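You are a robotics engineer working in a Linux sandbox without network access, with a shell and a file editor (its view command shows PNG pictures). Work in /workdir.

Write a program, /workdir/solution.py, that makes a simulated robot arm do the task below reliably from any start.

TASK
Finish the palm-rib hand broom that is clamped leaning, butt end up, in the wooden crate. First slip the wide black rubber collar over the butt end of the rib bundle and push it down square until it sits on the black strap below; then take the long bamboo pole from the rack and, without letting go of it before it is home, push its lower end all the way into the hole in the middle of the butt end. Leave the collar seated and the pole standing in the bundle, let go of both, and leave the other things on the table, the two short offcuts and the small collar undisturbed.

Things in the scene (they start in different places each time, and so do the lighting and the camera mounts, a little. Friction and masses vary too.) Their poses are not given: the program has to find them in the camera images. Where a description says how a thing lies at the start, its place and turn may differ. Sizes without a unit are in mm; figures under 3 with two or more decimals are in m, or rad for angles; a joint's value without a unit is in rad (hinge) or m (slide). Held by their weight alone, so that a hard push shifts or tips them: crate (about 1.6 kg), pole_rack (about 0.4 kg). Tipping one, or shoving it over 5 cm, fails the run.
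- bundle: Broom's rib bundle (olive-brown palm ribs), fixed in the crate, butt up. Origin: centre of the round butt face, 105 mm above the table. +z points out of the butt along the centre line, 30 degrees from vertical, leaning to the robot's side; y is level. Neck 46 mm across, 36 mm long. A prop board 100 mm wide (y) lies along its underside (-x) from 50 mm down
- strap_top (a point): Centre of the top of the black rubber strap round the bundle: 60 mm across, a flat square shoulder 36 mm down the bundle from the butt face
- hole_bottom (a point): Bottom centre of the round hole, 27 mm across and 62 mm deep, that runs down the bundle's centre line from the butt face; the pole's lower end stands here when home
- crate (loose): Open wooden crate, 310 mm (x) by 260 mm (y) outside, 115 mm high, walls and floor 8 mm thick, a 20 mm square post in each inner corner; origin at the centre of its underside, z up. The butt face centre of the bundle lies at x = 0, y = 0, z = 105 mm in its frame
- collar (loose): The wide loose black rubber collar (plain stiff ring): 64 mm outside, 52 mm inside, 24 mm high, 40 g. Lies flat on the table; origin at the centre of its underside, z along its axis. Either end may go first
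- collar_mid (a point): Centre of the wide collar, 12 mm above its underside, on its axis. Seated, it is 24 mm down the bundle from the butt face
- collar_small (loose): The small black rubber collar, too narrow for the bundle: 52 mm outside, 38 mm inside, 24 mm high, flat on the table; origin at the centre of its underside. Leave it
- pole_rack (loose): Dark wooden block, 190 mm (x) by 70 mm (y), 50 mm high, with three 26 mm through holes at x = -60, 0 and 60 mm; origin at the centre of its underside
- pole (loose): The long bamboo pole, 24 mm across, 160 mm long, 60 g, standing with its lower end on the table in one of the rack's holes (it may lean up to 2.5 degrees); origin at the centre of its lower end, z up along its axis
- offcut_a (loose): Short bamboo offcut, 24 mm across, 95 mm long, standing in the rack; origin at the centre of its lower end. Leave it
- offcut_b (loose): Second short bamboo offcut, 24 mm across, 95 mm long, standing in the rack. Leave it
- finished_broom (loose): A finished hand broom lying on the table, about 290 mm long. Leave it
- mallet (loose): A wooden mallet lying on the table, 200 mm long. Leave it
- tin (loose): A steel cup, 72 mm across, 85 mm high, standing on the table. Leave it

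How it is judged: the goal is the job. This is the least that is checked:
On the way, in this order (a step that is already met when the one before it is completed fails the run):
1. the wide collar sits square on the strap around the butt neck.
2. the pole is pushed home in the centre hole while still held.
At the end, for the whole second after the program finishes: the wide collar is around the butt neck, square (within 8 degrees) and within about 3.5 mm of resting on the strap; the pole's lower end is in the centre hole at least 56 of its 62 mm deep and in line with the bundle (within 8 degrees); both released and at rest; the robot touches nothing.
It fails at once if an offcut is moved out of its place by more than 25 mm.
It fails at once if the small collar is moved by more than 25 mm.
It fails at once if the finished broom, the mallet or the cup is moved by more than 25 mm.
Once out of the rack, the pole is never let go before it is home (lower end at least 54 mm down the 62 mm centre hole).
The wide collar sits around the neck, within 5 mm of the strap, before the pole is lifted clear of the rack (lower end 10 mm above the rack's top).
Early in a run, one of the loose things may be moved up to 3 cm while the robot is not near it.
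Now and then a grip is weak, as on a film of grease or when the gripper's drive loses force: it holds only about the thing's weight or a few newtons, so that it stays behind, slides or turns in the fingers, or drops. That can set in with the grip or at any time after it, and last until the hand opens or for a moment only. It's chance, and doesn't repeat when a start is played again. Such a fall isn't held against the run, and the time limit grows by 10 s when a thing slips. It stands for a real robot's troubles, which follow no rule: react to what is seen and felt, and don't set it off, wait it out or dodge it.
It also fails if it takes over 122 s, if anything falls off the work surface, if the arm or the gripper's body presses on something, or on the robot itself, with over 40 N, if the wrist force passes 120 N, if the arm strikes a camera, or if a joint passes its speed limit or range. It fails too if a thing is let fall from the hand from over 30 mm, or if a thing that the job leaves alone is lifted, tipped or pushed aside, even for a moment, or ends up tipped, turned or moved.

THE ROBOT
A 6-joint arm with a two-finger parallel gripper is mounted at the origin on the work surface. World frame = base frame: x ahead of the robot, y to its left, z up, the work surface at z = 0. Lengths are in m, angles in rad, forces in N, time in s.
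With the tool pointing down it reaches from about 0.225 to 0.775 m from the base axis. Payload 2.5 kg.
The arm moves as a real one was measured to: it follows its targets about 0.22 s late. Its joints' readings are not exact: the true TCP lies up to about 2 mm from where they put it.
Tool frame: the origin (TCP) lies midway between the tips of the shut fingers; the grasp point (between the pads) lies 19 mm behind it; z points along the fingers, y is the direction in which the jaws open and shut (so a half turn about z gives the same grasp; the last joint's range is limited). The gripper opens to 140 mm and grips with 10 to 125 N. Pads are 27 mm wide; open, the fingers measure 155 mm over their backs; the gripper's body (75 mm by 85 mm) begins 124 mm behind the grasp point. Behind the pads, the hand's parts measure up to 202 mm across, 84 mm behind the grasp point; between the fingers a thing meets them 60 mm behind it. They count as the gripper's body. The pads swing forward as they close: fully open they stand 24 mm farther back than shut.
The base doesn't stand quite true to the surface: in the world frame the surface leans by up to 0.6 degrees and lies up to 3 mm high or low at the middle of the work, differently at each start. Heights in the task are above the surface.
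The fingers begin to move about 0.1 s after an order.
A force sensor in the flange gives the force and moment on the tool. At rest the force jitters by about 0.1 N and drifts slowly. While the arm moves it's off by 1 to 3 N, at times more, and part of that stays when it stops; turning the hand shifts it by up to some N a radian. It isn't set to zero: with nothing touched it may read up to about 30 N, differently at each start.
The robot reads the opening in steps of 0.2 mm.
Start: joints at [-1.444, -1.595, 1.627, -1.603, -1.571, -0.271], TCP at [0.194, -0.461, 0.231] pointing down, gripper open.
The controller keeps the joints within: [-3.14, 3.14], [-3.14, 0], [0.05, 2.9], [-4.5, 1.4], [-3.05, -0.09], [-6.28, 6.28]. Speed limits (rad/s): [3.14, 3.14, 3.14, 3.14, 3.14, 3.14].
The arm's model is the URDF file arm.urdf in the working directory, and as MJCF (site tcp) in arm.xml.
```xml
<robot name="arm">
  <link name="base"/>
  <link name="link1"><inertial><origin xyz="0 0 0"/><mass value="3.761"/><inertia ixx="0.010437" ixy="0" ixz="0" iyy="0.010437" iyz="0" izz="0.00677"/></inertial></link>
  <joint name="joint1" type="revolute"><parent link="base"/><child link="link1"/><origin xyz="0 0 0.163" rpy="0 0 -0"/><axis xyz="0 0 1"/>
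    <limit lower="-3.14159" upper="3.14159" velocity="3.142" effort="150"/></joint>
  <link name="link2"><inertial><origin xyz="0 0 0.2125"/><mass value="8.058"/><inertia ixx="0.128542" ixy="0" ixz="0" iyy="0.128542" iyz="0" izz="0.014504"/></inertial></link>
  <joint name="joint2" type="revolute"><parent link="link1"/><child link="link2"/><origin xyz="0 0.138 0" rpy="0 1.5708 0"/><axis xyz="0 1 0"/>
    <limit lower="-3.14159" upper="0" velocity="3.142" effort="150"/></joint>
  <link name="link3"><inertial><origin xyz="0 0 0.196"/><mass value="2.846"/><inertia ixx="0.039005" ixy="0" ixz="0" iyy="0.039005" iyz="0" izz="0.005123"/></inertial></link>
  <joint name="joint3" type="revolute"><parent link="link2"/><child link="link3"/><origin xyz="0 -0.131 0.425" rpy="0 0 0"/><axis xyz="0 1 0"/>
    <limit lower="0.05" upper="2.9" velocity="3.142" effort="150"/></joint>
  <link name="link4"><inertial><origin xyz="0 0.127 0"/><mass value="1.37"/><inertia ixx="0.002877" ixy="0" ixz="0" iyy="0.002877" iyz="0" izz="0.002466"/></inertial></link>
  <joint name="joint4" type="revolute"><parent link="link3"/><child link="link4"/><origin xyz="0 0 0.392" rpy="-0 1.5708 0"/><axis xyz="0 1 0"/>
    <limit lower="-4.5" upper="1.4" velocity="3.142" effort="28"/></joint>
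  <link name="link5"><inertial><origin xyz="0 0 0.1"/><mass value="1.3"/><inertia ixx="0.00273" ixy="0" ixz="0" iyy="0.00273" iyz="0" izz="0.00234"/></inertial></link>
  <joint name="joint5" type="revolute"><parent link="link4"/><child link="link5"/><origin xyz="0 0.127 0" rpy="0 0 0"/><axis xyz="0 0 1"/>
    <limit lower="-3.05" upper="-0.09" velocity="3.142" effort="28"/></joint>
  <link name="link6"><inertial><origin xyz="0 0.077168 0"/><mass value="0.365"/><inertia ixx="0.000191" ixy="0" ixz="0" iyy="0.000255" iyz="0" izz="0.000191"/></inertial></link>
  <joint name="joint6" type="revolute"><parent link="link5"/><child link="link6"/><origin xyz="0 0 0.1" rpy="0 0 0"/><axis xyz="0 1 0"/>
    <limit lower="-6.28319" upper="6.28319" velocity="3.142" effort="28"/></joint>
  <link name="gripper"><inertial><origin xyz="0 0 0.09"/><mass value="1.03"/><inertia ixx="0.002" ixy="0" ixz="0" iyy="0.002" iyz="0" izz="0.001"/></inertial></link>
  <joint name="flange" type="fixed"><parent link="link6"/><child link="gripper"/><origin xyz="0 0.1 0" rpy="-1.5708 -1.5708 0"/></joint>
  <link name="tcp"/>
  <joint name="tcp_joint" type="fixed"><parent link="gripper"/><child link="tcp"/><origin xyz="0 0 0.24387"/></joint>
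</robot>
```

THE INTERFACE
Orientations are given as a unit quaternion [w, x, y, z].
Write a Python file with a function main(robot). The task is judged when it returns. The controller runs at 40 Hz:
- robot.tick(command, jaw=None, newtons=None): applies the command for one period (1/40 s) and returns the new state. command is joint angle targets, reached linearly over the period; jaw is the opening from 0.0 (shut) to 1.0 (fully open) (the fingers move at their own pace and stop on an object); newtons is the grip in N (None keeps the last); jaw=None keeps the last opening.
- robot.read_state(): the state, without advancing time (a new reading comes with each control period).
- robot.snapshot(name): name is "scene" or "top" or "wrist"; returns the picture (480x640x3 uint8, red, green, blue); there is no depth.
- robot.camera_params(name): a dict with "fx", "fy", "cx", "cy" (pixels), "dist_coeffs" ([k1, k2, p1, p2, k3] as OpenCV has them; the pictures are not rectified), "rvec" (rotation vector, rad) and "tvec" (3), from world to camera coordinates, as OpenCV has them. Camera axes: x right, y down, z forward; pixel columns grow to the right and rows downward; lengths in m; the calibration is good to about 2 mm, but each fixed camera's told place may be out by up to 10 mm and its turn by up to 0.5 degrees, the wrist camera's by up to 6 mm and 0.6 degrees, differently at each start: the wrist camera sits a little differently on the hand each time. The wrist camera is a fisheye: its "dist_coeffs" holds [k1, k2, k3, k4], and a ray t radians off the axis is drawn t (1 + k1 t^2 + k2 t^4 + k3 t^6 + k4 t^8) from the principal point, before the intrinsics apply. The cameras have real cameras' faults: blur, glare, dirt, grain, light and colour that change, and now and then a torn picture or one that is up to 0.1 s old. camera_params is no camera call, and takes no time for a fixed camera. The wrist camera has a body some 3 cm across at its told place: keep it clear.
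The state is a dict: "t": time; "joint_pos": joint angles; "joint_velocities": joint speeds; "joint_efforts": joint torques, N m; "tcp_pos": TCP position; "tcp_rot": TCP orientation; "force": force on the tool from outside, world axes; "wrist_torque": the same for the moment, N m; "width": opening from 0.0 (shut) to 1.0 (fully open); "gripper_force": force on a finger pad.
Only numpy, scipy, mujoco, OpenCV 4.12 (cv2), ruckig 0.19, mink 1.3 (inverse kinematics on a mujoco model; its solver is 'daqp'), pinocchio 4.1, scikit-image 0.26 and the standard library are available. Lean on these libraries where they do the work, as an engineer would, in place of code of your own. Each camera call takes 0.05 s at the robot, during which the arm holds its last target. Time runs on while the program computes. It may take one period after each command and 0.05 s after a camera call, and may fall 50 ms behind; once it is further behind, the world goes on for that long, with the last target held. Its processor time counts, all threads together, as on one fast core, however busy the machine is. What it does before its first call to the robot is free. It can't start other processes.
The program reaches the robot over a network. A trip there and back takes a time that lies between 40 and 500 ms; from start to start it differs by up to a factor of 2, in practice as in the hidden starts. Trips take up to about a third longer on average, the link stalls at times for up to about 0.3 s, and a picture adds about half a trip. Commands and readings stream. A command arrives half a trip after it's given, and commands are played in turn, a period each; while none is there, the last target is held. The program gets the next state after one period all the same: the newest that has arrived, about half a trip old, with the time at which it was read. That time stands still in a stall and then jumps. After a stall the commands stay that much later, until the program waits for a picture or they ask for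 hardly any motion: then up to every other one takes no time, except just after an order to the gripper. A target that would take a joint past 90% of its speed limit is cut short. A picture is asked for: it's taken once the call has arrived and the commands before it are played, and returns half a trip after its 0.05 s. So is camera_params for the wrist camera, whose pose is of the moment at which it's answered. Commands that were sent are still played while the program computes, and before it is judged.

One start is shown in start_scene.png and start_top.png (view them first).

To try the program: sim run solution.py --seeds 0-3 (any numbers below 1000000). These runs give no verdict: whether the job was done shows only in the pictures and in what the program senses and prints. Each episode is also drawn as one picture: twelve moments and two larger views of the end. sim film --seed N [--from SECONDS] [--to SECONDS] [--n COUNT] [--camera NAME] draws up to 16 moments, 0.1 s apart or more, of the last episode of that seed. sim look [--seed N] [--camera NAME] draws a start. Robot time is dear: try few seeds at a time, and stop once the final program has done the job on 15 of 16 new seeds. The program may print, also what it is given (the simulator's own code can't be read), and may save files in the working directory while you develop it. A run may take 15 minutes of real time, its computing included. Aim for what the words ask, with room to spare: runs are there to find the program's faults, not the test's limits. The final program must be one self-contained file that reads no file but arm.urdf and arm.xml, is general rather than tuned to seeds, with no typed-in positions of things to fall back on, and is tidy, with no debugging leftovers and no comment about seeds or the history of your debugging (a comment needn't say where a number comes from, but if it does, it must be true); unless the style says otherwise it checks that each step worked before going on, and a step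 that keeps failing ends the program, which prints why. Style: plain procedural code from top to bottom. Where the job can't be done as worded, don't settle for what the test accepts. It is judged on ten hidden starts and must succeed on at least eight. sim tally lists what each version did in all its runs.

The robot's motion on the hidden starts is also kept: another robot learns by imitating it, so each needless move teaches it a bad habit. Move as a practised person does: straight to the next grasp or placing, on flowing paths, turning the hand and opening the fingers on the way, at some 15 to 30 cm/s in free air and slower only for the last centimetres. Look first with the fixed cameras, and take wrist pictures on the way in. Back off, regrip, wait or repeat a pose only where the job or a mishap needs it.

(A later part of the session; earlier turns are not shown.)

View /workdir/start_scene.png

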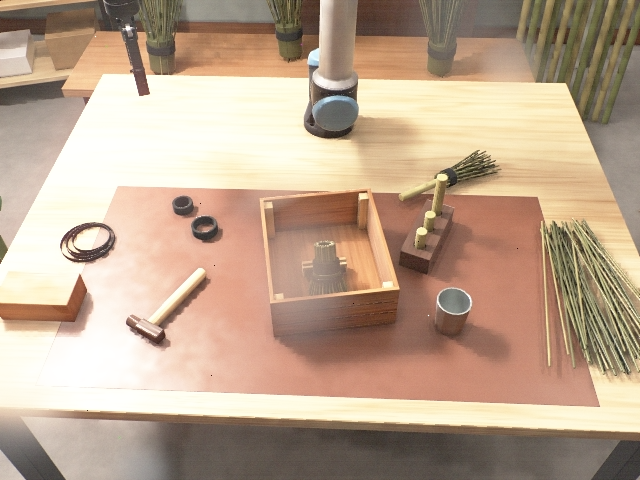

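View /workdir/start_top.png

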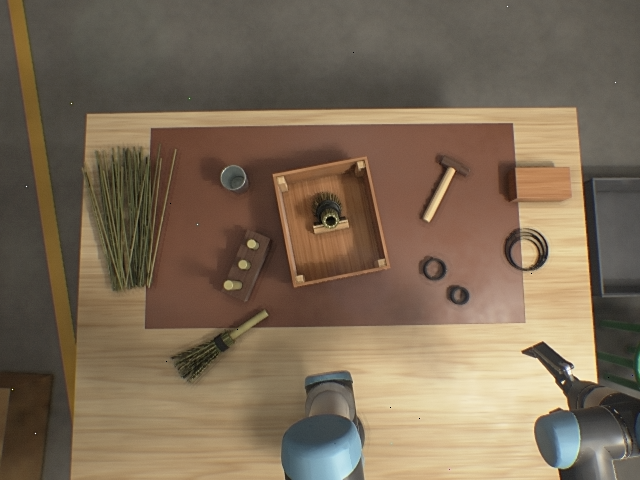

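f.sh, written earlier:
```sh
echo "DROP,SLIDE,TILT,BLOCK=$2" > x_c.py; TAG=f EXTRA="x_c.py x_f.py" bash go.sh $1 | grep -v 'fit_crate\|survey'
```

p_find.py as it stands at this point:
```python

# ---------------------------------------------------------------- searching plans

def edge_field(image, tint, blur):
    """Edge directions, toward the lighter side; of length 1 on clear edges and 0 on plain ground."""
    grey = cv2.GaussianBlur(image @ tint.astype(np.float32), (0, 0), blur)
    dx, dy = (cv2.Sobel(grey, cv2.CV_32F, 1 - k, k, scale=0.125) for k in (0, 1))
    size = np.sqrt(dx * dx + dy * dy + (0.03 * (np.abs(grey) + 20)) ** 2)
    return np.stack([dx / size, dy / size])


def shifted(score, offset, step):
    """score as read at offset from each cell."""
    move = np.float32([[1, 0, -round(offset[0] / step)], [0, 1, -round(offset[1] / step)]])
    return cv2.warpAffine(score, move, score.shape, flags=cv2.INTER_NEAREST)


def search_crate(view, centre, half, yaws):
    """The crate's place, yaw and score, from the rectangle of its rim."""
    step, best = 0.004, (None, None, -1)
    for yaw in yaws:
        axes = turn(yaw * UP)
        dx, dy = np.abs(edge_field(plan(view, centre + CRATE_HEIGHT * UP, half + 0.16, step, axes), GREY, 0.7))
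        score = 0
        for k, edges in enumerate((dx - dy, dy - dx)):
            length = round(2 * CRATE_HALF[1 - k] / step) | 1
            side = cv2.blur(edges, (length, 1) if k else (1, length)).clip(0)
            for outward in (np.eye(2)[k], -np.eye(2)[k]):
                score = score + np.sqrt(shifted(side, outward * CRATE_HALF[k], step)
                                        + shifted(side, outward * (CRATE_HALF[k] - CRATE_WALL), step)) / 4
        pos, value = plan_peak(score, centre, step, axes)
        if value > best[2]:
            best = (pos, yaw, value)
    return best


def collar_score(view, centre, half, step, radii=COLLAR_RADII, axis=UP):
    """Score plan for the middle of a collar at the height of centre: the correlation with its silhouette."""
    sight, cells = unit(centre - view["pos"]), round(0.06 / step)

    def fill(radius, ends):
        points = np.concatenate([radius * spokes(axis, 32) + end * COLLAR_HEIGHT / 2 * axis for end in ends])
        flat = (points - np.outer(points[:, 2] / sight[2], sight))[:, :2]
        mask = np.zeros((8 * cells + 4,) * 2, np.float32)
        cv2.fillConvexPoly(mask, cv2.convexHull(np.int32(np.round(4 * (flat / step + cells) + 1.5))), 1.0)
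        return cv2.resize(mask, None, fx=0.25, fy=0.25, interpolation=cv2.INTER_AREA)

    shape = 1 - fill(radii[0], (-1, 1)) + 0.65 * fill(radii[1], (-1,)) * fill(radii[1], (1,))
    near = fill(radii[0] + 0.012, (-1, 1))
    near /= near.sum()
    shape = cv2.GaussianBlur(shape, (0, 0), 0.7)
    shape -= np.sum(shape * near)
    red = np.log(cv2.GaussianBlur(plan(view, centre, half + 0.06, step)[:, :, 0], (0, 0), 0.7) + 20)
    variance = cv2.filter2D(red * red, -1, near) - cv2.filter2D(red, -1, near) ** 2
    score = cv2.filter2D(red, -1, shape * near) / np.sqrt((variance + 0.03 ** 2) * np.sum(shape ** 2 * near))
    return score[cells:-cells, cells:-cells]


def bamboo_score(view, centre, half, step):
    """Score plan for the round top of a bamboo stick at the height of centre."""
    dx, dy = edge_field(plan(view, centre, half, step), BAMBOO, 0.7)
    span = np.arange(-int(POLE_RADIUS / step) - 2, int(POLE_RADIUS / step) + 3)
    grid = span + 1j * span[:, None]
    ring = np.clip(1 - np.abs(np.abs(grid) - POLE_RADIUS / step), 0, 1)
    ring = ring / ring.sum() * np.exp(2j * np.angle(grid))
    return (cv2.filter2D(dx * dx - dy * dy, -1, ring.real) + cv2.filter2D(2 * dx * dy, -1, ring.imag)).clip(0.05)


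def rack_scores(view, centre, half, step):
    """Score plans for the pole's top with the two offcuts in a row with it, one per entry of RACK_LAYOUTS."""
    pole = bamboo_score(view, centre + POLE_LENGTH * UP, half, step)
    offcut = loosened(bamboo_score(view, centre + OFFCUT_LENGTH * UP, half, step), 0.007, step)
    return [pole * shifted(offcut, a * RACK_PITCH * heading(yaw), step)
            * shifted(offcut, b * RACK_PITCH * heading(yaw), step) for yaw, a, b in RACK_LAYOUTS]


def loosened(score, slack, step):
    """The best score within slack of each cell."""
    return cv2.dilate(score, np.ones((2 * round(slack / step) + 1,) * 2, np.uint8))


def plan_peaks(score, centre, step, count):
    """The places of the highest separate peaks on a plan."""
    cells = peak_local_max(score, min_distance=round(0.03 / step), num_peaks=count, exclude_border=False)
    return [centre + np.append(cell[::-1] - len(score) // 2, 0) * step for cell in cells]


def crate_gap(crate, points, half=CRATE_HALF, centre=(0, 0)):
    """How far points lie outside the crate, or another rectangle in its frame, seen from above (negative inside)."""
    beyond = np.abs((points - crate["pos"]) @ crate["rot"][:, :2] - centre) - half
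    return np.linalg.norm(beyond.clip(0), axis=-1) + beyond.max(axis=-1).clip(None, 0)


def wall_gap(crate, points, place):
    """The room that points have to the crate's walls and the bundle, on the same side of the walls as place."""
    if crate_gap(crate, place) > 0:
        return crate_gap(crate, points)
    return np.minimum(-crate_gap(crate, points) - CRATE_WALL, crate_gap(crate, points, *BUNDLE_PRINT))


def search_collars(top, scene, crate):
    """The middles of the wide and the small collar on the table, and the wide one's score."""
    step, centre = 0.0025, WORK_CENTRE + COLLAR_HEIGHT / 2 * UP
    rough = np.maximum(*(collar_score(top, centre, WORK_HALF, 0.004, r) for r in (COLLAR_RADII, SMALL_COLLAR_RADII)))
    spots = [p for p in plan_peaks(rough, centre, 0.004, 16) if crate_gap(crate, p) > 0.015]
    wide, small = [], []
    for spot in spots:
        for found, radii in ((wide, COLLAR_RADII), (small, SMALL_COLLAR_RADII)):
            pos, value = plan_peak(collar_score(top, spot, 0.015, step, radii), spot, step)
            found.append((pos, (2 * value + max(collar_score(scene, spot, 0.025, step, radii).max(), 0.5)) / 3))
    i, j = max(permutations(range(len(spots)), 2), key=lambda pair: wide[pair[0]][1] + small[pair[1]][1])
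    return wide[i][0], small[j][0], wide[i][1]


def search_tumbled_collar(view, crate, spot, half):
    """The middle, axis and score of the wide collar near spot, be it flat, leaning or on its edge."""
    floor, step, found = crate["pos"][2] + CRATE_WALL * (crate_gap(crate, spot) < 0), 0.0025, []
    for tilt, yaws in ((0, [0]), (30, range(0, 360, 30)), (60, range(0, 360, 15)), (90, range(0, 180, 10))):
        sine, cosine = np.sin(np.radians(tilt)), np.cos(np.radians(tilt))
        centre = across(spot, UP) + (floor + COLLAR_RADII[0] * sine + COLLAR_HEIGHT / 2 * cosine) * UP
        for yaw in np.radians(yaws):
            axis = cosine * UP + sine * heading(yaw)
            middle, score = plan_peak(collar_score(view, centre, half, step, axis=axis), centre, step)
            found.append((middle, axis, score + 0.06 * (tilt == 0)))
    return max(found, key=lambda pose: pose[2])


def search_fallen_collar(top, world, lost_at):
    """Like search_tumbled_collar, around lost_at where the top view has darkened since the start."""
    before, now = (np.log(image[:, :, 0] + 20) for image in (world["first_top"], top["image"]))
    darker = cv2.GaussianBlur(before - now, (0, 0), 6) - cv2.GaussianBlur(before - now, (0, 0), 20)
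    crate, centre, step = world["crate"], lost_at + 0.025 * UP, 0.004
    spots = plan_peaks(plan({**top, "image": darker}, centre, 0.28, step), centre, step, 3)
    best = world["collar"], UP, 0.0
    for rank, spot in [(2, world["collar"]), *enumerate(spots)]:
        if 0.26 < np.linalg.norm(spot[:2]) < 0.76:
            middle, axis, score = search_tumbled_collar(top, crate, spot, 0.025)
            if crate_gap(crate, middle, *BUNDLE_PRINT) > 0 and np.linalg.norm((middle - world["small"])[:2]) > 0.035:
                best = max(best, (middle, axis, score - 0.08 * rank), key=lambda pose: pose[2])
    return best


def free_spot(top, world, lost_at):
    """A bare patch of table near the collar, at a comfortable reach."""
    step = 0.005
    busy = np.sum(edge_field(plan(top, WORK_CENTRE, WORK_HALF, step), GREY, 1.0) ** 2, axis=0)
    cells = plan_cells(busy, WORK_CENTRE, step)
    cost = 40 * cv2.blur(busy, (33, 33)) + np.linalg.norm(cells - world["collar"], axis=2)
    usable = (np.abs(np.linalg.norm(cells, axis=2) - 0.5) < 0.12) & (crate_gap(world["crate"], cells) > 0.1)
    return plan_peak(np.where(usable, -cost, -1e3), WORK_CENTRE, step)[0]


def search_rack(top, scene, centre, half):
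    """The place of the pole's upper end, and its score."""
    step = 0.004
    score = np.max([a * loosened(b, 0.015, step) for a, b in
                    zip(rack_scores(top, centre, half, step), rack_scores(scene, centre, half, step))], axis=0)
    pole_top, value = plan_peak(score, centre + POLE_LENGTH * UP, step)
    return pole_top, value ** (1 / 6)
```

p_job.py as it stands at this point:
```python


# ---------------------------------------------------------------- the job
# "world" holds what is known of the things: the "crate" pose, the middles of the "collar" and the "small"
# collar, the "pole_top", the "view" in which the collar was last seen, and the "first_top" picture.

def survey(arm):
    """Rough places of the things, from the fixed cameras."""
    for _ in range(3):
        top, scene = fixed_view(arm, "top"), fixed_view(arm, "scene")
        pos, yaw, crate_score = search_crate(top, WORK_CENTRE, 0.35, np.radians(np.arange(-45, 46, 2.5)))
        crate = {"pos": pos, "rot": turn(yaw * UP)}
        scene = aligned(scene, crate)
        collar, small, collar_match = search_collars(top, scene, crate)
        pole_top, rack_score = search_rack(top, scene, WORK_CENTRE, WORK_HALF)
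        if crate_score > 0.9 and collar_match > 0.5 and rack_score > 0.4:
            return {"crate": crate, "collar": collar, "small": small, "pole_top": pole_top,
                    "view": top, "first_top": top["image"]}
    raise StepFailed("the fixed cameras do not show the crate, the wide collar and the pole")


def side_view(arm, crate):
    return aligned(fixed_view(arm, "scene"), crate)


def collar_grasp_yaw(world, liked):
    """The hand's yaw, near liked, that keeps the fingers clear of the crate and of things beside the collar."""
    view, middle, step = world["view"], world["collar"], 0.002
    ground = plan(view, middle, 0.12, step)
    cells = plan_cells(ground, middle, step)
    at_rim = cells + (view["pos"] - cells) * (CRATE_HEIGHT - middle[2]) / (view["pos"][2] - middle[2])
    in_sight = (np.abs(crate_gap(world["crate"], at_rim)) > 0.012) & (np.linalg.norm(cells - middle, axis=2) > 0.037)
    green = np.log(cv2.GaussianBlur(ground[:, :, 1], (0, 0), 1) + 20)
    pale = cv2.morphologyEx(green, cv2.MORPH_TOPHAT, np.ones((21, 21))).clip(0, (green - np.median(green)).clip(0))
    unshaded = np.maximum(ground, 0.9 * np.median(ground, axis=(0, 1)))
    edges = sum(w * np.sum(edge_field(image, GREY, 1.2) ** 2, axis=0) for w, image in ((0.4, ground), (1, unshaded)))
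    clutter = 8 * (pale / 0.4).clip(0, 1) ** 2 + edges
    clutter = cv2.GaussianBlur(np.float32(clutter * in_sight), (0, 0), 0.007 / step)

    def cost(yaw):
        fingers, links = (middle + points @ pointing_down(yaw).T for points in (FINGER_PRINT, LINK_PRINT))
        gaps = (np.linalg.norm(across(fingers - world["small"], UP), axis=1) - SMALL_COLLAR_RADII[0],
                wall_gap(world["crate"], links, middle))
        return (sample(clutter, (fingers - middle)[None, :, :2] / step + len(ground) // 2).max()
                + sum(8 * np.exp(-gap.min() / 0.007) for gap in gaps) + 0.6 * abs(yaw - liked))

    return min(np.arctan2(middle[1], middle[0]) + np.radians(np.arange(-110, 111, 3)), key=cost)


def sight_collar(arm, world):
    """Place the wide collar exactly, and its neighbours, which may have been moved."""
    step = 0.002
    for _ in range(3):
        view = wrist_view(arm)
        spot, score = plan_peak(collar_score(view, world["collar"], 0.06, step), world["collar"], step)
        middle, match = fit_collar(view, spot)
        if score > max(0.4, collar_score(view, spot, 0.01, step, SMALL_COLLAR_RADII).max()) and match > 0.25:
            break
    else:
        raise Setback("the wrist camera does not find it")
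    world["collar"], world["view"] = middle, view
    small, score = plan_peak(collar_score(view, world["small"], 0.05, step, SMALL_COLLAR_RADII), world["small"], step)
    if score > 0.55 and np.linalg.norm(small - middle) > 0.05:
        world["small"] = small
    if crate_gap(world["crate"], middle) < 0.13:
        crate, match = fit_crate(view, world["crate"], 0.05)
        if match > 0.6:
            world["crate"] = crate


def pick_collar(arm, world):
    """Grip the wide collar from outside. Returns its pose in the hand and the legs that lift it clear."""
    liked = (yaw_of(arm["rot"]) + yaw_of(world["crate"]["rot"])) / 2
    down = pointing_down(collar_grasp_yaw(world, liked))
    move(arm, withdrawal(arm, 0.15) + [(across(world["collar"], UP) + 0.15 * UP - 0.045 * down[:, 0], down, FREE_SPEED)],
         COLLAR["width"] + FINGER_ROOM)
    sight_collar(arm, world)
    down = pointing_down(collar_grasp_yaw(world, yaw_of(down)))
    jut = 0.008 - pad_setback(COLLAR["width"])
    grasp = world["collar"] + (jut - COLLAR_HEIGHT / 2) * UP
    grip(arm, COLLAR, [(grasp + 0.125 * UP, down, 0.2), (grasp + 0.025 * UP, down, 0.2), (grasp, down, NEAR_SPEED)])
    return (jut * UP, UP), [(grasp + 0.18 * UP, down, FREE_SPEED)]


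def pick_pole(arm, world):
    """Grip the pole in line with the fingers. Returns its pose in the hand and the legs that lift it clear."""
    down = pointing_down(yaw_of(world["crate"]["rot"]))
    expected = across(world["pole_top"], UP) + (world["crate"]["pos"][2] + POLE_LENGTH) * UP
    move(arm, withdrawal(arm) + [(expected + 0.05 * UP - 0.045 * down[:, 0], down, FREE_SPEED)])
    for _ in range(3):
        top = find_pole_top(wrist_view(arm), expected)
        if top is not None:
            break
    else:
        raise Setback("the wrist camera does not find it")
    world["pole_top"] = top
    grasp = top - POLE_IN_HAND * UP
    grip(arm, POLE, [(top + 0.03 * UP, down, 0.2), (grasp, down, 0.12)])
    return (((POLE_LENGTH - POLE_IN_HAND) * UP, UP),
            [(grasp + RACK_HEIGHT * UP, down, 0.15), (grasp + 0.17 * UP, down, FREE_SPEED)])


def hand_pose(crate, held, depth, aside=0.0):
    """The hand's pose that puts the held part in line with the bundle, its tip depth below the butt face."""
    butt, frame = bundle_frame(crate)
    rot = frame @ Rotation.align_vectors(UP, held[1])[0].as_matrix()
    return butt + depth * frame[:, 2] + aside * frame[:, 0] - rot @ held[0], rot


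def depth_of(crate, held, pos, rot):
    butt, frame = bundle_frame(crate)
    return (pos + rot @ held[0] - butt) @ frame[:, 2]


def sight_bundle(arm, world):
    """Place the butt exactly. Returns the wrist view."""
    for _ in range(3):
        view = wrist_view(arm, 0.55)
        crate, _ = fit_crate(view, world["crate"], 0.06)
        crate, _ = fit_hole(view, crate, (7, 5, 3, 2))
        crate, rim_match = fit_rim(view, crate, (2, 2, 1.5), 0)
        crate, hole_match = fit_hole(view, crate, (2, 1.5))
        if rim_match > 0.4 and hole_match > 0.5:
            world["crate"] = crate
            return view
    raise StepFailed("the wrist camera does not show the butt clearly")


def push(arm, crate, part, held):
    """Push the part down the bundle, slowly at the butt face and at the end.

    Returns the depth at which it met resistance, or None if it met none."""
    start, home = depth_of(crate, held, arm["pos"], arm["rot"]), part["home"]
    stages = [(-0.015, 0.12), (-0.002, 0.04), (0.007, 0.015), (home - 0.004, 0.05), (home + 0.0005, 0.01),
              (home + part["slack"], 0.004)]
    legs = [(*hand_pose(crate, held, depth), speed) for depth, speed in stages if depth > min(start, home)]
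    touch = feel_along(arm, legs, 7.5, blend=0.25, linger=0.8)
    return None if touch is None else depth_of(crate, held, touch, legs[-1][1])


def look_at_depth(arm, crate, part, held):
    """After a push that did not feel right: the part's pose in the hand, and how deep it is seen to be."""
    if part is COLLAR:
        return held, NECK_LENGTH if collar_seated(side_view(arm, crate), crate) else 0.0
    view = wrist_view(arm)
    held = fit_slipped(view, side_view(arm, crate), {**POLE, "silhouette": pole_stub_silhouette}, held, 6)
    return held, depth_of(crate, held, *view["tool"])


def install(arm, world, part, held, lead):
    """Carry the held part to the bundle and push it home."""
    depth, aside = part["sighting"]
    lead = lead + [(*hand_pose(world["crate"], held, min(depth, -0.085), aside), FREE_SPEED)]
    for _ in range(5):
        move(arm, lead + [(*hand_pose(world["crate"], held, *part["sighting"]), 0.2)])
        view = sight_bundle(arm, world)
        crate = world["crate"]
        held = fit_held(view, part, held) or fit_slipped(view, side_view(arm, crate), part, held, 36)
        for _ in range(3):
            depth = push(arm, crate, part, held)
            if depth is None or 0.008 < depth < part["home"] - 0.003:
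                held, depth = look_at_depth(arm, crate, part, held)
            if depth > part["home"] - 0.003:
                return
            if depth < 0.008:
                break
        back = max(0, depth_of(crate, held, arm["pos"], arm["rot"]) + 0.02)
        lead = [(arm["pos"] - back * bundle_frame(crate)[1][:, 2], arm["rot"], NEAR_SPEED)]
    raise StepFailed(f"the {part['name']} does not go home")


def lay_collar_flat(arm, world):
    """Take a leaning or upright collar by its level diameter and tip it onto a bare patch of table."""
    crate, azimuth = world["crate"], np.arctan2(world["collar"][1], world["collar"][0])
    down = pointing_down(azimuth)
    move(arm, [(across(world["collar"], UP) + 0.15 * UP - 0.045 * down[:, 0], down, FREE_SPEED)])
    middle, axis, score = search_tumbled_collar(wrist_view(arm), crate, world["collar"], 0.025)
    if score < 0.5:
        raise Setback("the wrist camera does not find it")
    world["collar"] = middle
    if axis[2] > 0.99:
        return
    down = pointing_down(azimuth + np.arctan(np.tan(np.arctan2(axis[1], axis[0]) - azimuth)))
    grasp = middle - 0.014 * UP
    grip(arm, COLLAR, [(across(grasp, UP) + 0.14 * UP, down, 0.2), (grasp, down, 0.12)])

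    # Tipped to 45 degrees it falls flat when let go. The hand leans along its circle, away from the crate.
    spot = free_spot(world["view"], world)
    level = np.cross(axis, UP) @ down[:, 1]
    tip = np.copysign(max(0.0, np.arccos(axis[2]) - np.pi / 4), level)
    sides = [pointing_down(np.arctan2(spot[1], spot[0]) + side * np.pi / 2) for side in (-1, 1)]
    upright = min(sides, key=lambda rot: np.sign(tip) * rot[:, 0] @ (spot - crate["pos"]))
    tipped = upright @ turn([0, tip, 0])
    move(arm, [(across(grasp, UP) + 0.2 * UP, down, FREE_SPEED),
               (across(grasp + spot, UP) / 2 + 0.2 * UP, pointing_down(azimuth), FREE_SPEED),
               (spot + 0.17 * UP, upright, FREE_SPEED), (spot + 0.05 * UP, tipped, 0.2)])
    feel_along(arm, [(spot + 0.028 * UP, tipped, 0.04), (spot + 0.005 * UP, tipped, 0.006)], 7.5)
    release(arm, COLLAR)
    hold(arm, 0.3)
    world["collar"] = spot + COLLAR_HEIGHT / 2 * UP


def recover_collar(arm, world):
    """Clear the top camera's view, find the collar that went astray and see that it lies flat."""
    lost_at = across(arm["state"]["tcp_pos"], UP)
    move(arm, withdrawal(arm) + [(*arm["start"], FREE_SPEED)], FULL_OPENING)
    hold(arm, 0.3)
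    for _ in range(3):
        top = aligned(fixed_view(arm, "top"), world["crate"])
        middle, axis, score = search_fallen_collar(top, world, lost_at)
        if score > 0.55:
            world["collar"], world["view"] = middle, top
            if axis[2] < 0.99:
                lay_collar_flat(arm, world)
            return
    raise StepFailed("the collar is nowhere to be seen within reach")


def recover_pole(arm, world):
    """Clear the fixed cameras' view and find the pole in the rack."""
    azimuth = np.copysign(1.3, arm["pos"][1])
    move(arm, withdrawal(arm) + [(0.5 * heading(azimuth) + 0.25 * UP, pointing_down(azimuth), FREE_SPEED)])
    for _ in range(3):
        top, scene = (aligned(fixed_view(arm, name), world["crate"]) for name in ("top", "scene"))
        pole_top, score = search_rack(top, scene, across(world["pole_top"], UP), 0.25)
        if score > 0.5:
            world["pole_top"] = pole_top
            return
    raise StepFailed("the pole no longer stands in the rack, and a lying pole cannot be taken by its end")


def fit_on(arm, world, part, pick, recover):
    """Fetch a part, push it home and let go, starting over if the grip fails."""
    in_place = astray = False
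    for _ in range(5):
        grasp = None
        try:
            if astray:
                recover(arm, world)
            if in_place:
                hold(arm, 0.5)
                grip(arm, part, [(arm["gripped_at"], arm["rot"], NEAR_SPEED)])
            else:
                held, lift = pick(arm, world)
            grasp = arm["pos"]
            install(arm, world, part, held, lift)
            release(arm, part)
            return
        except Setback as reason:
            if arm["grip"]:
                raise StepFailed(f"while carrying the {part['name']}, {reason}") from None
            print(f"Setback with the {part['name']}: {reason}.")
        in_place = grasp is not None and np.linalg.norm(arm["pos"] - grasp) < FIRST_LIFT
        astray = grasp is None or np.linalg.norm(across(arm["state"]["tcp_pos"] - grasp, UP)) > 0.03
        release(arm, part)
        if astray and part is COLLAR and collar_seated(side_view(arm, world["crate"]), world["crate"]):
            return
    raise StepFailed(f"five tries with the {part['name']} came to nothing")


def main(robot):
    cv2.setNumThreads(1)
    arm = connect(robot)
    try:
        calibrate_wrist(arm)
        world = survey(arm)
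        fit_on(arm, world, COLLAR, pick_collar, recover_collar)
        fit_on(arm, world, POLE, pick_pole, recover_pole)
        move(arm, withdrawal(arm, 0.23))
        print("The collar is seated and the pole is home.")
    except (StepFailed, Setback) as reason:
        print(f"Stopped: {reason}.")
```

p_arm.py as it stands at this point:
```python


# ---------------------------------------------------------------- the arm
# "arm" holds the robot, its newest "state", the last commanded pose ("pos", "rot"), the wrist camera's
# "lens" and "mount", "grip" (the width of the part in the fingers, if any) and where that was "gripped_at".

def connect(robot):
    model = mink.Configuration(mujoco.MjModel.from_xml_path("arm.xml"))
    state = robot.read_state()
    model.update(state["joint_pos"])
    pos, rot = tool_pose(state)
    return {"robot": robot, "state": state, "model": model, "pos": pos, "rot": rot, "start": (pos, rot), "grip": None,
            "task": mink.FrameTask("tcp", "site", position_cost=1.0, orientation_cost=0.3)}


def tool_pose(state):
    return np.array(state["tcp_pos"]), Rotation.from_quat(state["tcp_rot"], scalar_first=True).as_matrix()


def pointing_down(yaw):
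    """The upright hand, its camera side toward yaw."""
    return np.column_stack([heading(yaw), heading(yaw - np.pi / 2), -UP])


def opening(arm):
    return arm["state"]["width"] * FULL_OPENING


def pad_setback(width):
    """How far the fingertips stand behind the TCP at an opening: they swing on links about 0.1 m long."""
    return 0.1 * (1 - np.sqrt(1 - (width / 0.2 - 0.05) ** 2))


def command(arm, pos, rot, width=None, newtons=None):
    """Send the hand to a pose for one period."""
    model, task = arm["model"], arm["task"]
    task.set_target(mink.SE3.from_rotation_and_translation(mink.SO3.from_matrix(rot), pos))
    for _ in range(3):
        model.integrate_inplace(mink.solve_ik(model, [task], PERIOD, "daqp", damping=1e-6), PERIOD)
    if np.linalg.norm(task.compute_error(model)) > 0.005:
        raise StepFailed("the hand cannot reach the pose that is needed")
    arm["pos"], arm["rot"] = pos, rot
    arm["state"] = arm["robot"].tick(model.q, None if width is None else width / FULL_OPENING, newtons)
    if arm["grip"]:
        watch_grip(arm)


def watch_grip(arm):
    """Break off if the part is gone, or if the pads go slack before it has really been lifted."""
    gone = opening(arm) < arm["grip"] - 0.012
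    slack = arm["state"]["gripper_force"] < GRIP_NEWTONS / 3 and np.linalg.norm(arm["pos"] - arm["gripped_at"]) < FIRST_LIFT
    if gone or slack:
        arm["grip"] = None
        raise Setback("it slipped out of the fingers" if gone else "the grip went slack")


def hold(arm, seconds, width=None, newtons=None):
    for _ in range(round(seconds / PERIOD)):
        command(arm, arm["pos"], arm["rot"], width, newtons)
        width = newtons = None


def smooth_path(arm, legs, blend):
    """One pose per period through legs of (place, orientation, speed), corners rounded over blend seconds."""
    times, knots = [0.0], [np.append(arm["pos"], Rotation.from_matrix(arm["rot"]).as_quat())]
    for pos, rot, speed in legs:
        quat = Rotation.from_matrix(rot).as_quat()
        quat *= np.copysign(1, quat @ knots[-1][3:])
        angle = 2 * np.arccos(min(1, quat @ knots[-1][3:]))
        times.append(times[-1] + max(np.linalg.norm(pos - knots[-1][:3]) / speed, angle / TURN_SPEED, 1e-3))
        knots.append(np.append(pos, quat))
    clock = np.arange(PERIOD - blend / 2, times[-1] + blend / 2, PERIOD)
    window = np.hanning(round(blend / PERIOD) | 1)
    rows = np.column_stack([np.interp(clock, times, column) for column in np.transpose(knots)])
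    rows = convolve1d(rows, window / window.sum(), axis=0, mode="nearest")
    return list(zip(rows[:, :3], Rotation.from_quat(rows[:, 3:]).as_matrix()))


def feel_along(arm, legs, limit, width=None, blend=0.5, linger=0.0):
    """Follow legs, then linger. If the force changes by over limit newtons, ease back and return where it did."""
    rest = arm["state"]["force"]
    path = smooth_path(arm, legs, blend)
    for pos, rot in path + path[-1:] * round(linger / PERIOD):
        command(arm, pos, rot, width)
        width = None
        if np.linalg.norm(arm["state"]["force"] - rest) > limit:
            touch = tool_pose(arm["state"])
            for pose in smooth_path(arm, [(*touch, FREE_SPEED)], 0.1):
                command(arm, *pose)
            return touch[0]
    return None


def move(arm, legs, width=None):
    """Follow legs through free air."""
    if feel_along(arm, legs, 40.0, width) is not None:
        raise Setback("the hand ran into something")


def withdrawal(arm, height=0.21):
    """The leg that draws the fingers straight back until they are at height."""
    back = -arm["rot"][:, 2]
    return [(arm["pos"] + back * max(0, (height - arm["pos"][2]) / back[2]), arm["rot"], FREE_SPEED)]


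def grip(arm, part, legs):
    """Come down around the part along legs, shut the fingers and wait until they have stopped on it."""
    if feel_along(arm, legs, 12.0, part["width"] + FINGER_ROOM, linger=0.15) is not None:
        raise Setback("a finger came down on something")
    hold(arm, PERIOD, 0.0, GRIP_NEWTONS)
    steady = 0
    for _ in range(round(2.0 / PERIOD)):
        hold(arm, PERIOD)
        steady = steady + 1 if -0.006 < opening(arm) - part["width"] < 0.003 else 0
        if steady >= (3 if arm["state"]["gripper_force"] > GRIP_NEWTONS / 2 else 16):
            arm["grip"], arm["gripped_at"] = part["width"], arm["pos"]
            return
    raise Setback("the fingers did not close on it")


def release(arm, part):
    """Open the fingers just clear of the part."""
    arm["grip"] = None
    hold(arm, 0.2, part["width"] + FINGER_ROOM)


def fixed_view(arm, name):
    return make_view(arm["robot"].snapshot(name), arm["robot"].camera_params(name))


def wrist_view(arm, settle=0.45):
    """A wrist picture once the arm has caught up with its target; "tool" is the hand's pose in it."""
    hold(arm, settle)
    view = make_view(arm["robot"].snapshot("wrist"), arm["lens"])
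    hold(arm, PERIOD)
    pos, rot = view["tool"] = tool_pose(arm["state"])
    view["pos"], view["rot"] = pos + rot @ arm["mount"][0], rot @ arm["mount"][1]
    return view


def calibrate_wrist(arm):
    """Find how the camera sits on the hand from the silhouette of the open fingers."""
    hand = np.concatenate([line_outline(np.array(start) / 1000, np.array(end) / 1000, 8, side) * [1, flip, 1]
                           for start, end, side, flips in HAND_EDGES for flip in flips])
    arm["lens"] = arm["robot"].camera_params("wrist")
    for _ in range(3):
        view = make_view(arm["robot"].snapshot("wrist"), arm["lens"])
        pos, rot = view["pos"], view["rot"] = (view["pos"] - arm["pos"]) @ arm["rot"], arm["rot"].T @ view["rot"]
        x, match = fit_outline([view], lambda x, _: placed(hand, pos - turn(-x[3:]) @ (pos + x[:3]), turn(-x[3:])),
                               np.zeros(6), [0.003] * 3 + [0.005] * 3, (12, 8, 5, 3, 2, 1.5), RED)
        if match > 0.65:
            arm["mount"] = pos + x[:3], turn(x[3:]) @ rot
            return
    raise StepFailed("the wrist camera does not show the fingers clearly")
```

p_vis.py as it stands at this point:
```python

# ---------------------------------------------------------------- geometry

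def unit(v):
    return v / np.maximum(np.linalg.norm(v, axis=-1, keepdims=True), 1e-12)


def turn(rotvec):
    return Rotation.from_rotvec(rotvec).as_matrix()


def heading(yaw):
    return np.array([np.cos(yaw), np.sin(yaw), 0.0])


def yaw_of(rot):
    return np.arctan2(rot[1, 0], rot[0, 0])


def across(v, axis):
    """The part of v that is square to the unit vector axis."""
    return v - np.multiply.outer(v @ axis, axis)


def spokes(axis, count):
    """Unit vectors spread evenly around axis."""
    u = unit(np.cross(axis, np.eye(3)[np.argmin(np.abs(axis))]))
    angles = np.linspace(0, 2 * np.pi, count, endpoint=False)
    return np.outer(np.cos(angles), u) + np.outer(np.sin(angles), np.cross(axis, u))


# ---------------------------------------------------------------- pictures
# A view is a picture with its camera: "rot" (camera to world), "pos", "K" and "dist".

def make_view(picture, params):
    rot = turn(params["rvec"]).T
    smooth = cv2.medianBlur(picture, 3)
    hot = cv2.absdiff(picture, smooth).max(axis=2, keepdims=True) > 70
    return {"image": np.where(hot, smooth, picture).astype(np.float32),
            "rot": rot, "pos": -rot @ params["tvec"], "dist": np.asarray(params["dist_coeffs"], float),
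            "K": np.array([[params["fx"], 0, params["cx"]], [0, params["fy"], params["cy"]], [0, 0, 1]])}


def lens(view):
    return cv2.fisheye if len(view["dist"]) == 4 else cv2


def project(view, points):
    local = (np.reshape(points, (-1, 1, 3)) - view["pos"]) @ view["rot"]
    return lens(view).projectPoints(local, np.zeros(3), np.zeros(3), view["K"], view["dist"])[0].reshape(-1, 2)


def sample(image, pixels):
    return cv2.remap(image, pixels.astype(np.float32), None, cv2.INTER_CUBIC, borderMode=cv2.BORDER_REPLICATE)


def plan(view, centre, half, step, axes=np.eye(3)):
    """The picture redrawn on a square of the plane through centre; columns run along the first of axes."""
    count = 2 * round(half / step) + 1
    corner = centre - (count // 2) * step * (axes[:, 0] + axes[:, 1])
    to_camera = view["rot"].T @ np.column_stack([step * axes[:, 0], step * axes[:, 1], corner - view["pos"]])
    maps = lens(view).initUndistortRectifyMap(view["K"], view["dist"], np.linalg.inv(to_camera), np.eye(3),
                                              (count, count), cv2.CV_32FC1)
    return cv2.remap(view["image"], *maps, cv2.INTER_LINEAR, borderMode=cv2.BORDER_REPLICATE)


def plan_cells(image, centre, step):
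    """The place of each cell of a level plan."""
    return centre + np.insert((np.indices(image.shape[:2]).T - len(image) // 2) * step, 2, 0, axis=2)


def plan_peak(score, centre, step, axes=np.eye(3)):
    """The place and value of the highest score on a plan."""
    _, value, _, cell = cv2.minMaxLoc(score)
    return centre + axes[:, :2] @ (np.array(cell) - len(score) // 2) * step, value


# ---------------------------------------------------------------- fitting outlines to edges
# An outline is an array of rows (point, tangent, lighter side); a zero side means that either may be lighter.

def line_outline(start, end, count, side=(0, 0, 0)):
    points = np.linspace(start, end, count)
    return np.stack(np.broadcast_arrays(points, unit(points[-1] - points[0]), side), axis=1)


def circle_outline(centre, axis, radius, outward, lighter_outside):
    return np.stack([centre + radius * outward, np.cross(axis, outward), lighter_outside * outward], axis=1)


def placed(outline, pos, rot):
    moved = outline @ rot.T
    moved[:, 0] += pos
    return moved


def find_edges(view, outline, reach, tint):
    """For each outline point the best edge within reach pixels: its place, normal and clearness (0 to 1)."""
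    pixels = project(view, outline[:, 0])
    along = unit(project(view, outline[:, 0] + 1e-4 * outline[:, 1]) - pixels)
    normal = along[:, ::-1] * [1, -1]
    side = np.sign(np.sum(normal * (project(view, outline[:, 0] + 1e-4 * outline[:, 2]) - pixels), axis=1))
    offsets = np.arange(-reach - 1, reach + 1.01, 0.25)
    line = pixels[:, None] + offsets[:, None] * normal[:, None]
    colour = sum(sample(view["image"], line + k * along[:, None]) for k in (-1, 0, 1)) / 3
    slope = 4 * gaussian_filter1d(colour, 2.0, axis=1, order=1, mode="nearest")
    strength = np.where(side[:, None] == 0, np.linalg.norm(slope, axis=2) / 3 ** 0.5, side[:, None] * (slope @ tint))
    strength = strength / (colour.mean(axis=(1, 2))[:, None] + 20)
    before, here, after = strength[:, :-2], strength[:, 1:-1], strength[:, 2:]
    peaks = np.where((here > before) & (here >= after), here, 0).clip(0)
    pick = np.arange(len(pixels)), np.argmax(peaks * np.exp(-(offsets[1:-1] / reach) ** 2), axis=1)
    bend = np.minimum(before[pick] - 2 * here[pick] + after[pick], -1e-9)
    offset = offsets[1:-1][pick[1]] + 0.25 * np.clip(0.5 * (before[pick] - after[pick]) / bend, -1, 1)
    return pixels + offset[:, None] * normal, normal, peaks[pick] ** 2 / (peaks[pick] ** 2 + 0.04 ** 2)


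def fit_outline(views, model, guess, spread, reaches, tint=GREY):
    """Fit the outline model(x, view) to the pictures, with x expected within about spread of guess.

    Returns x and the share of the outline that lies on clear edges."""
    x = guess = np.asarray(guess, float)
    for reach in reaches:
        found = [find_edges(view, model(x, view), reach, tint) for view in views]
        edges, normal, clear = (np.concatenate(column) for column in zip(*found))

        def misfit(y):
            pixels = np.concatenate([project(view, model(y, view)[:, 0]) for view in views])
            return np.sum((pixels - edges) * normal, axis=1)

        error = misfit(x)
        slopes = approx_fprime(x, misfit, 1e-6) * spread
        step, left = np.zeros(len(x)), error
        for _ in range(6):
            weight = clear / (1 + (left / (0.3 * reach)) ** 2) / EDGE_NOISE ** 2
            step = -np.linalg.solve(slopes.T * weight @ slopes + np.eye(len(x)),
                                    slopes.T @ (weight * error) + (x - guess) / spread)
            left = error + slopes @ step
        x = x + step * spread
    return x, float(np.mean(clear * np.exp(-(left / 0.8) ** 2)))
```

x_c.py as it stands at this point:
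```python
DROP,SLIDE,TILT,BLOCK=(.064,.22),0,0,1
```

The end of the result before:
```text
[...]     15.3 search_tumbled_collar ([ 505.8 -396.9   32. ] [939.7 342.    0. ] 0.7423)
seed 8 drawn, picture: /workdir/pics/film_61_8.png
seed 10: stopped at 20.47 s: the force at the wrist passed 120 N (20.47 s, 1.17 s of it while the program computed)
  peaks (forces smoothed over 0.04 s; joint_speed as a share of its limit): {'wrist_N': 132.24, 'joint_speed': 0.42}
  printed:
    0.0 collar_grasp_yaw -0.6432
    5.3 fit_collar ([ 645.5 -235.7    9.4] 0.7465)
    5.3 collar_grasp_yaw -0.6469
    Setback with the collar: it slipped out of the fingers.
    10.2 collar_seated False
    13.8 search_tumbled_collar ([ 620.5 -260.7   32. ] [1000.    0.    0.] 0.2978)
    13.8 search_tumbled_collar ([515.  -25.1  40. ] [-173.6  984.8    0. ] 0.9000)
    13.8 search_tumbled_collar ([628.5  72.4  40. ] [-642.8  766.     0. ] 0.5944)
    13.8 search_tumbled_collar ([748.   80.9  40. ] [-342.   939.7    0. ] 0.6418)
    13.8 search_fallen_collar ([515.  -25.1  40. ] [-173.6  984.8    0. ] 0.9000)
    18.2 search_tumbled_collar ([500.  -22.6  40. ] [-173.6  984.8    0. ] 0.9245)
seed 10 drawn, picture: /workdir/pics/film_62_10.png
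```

```bash
cd /workdir; cat > ed.py <<'E'
def sub(f,*pairs):
    s=open(f).read()
    for a,b in pairs:
        assert s.count(a)==1,(s.count(a),a)
        s=s.replace(a,b)
    open(f,'w').write(s)
E
python - <<'E'
from ed import sub
sub('p_find.py',('free_spot(top, world, lost_at)','free_spot(top, world)'))
s=open('p_job.py').read()
a=s.index('def lay_collar_flat');b=s.index('def recover_collar')
s=s[:a]+'''def grip_tumbled_collar(arm, world, axis):
    """Grip the collar by its level diameter or, if it is on edge and that leaves more room, by its two faces."""
    middle = world["collar"]
    choices = [(0, COLLAR["width"], -0.014)] + [(np.pi / 2, COLLAR_HEIGHT, 0.010)] * int(axis[2] < 0.1)
    grasps = []
    for offset, width, height in choices:
        down = pointing_down(bearing(middle) + np.arctan(np.tan(bearing(axis) + offset - bearing(middle))))
        fingers, links = (middle + (points - np.sign(points) * [0, COLLAR_RADII[0] - width / 2, 0]) @ down.T
                          for points in (FINGER_PRINT, LINK_PRINT))
        room = min(wall_gap(world["crate"], links, middle).min(), small_collar_gap(world, fingers).min(), 0.02)
        grasps.append((room, width, middle + height * UP, down))
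    room, width, grasp, down = max(grasps, key=lambda choice: choice[0])
    if room < 0.002:
        raise StepFailed("the collar has fallen where the fingers cannot get at it")
    move(arm, [(across(grasp, UP) + 0.14 * UP, down, 0.2)], width + FINGER_ROOM)
    grip(arm, width, [(grasp, down, NEAR_SPEED)])


def tip_collar_flat(arm, world, axis):
    """Set the gripped collar down on a bare patch of table, tilted by at most 45 degrees so that it falls flat."""
    spot, here = free_spot(world["view"], world), across(arm["pos"], UP)
    # The hand leans along its circle about the base, away from the crate.
    away = np.cross(UP, spot) * np.sign(np.cross(UP, spot) @ (spot - world["crate"]["pos"]))
    uprights = [pointing_down(bearing(spot) + quarter * np.pi / 2) for quarter in (-1, 0, 1)]
    choices = [(rot, flip * rot @ arm["rot"].T @ axis) for rot in uprights for flip in (1, -1) if flip * axis[2] > -0.1]
    upright, axis = min(choices, key=lambda choice: choice[1] @ away - 0.01 * choice[0][:, 0] @ arm["rot"][:, 0])
    tipped = turn(max(0.0, np.arccos(axis[2]) - np.pi / 4) * unit(np.cross(axis, UP))) @ upright
    move(arm, [(here + 0.2 * UP, arm["rot"], FREE_SPEED),
               ((here + spot) / 2 + 0.2 * UP, pointing_down((yaw_of(arm["rot"]) + yaw_of(upright)) / 2), FREE_SPEED),
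               (spot + 0.19 * UP, upright, FREE_SPEED), (spot + 0.07 * UP, tipped, 0.2)])
    landing = 0.031 + 0.7 * (arm["gripped_at"] - world["collar"])[2]
    feel_along(arm, [(spot + (landing + 0.007) * UP, tipped, 0.04), (spot + (landing - 0.015) * UP, tipped, 0.006)], 7.5)
    release(arm, arm["grip"])
    hold(arm, 0.3)
    world["collar"] = spot + COLLAR_HEIGHT / 2 * UP


'''+s[b:]
s=s.replace('''        if score > 0.55:
            world["collar"], world["view"] = middle, top
            if axis[2] < 0.99:
                lay_collar_flat(arm, world)
            return
    raise StepFailed("the collar is nowhere to be seen within reach")
''','''        if score > 0.55:
            break
    else:
        raise StepFailed("the collar is nowhere to be seen within reach")
    world["collar"], world["view"] = middle, top
    if axis[2] > 0.99:
        return
    move(arm, [above_collar(world, pointing_down(bearing(middle)))])
    middle, axis, score = search_tumbled_collar(wrist_view(arm), world["crate"], middle, 0.04)
    if score < 0.5:
        raise Setback("the wrist camera does not find it")
    world["collar"] = middle
    sight_neighbours(arm["view"], world)
    if axis[2] < 0.99:
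        grip_tumbled_collar(arm, world, axis)
        tip_collar_flat(arm, world, axis)
'''.replace('search_tumbled_collar(wrist_view(arm),','search_tumbled_collar(view,').replace('    middle, axis, score = search_tumbled','    view = wrist_view(arm)\n    middle, axis, score = search_tumbled').replace('arm["view"]','view'))
a=s.index('    small, score = plan_peak');b=s.index('def pick_collar');body=s[a:b]
s=s[:a]+'    sight_neighbours(view, world)\n\n\n'+'''def above_collar(world, down):
    """The leg to where the wrist camera looks straight down on the collar, the fingers higher than the crate."""
    return across(world["collar"], UP) + 0.15 * UP - 0.045 * down[:, 0], down, FREE_SPEED


'''+s[b:]
s=s.replace('def sight_collar(','def sight_neighbours(view, world):\n    """Update the places of the small collar and the crate, which may have been moved."""\n    step = 0.002\n'+body+'def sight_collar(')
s=s.replace('def collar_grasp_yaw','''def small_collar_gap(world, points):
    return np.linalg.norm(across(points - world["small"], UP), axis=1) - SMALL_COLLAR_RADII[0]


def collar_grasp_yaw''')
s=s.replace('grip(arm, COLLAR,','grip(arm, COLLAR["width"],').replace('grip(arm, POLE,','grip(arm, POLE["width"],').replace('grip(arm, part,','grip(arm, part["width"],').replace('release(arm, part)','release(arm, part["width"])')
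open('p_job.py','w').write(s)
sub('p_job.py',('''(np.linalg.norm(across(fingers - world["small"], UP), axis=1) - SMALL_COLLAR_RADII[0],
                wall_gap(world["crate"], links, middle))''','small_collar_gap(world, fingers), wall_gap(world["crate"], links, middle)'),
('np.arctan2(middle[1], middle[0])','bearing(middle)'),
('''[(across(world["collar"], UP) + 0.15 * UP - 0.045 * down[:, 0], down, FREE_SPEED)],
         COLLAR''','[above_collar(world, down)], COLLAR'),(', and its neighbours, which may have been moved.','.'))
s=open('p_arm.py').read()
s=s.replace('grip(arm, part, legs)','grip(arm, width, legs)').replace('release(arm, part)','release(arm, width)').replace('part["width"]','width').replace("around the part along","around a part of this width along").replace("just clear of the part.","just clear of a part of this width.")
open('p_arm.py','w').write(s)
sub('p_vis.py',('''def yaw_of(rot):
    return np.arctan2(rot[1, 0], rot[0, 0])''','''def bearing(v):
    return np.arctan2(v[1], v[0])


def yaw_of(rot):
    return bearing(rot[:, 0])'''))
E
bash f.sh 8 "(.064,.05),.025,0,0" | grep -v tumbled; bash f.sh 10 "(.064,.22),0,0,1"
```

```text
seed 8: stopped at 4.53 s: the program stopped with an error, or used up its computing time (4.53 s, 0.44 s of it while the program computed)
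  peaks (forces smoothed over 0.04 s; joint_speed as a share of its limit): {'wrist_N': 1.07, 'joint_speed': 0.16}
  printed:
    Traceback (most recent call last):
      File "/workdir/dev.py", line 1075, in main
        try:_main(_R(robot))
            ~~~~~^^^^^^^^^^^
      File "/workdir/dev.py", line 1013, in main
        fit_on(arm, world, COLLAR, pick_collar, recover_collar)
        ~~~~~~^^^^^^^^^^^^^^^^^^^^^^^^^^^^^^^^^^^^^^^^^^^^^^^^^
      File "/workdir/dev.py", line 990, in fit_on
        held, lift = pick(arm, world)
                     ~~~~^^^^^^^^^^^^
      File "/workdir/dev.py", line 806, in pick_collar
        sight_collar(arm, world)
        ~~~~~~~~~~~~^^^^^^^^^^^^
      File "/workdir/dev.py", line 793, in sight_collar
        sight_neighbours(view, world)
        ~~~~~~~~~~~~~~~~^^^^^^^^^^^^^
      File "/workdir/dev.py", line 773, in sight_neighbours
        if score > 0.55 and np.linalg.norm(small - middle) > 0.05:
                                                   ^^^^^^
    NameError: name 'middle' is not defined
    0.0 collar_grasp_yaw -0.5505
    4.4 fit_collar ([ 430.1 -396.3   10.4] 0.7424)
seed 8 drawn, picture: /workdir/pics/film_63_8.png
seed 10: stopped at 5.46 s: the program stopped with an error, or used up its computing time (5.46 s, 0.45 s of it while the program computed)
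  peaks (forces smoothed over 0.04 s; joint_speed as a share of its limit): {'wrist_N': 1.06, 'joint_speed': 0.18}
  printed:
    Traceback (most recent call last):
      File "/workdir/dev.py", line 1075, in main
        try:_main(_R(robot))
            ~~~~~^^^^^^^^^^^
      File "/workdir/dev.py", line 1013, in main
        fit_on(arm, world, COLLAR, pick_collar, recover_collar)
        ~~~~~~^^^^^^^^^^^^^^^^^^^^^^^^^^^^^^^^^^^^^^^^^^^^^^^^^
      File "/workdir/dev.py", line 990, in fit_on
        held, lift = pick(arm, world)
                     ~~~~^^^^^^^^^^^^
      File "/workdir/dev.py", line 806, in pick_collar
        sight_collar(arm, world)
        ~~~~~~~~~~~~^^^^^^^^^^^^
      File "/workdir/dev.py", line 793, in sight_collar
        sight_neighbours(view, world)
        ~~~~~~~~~~~~~~~~^^^^^^^^^^^^^
      File "/workdir/dev.py", line 773, in sight_neighbours
        if score > 0.55 and np.linalg.norm(small - middle) > 0.05:
                                                   ^^^^^^
    NameError: name 'middle' is not defined
    0.0 collar_grasp_yaw -0.6432
    5.3 fit_collar ([ 645.4 -235.7    9.4] 0.7468)
seed 10 drawn, picture: /workdir/pics/film_64_10.png
```

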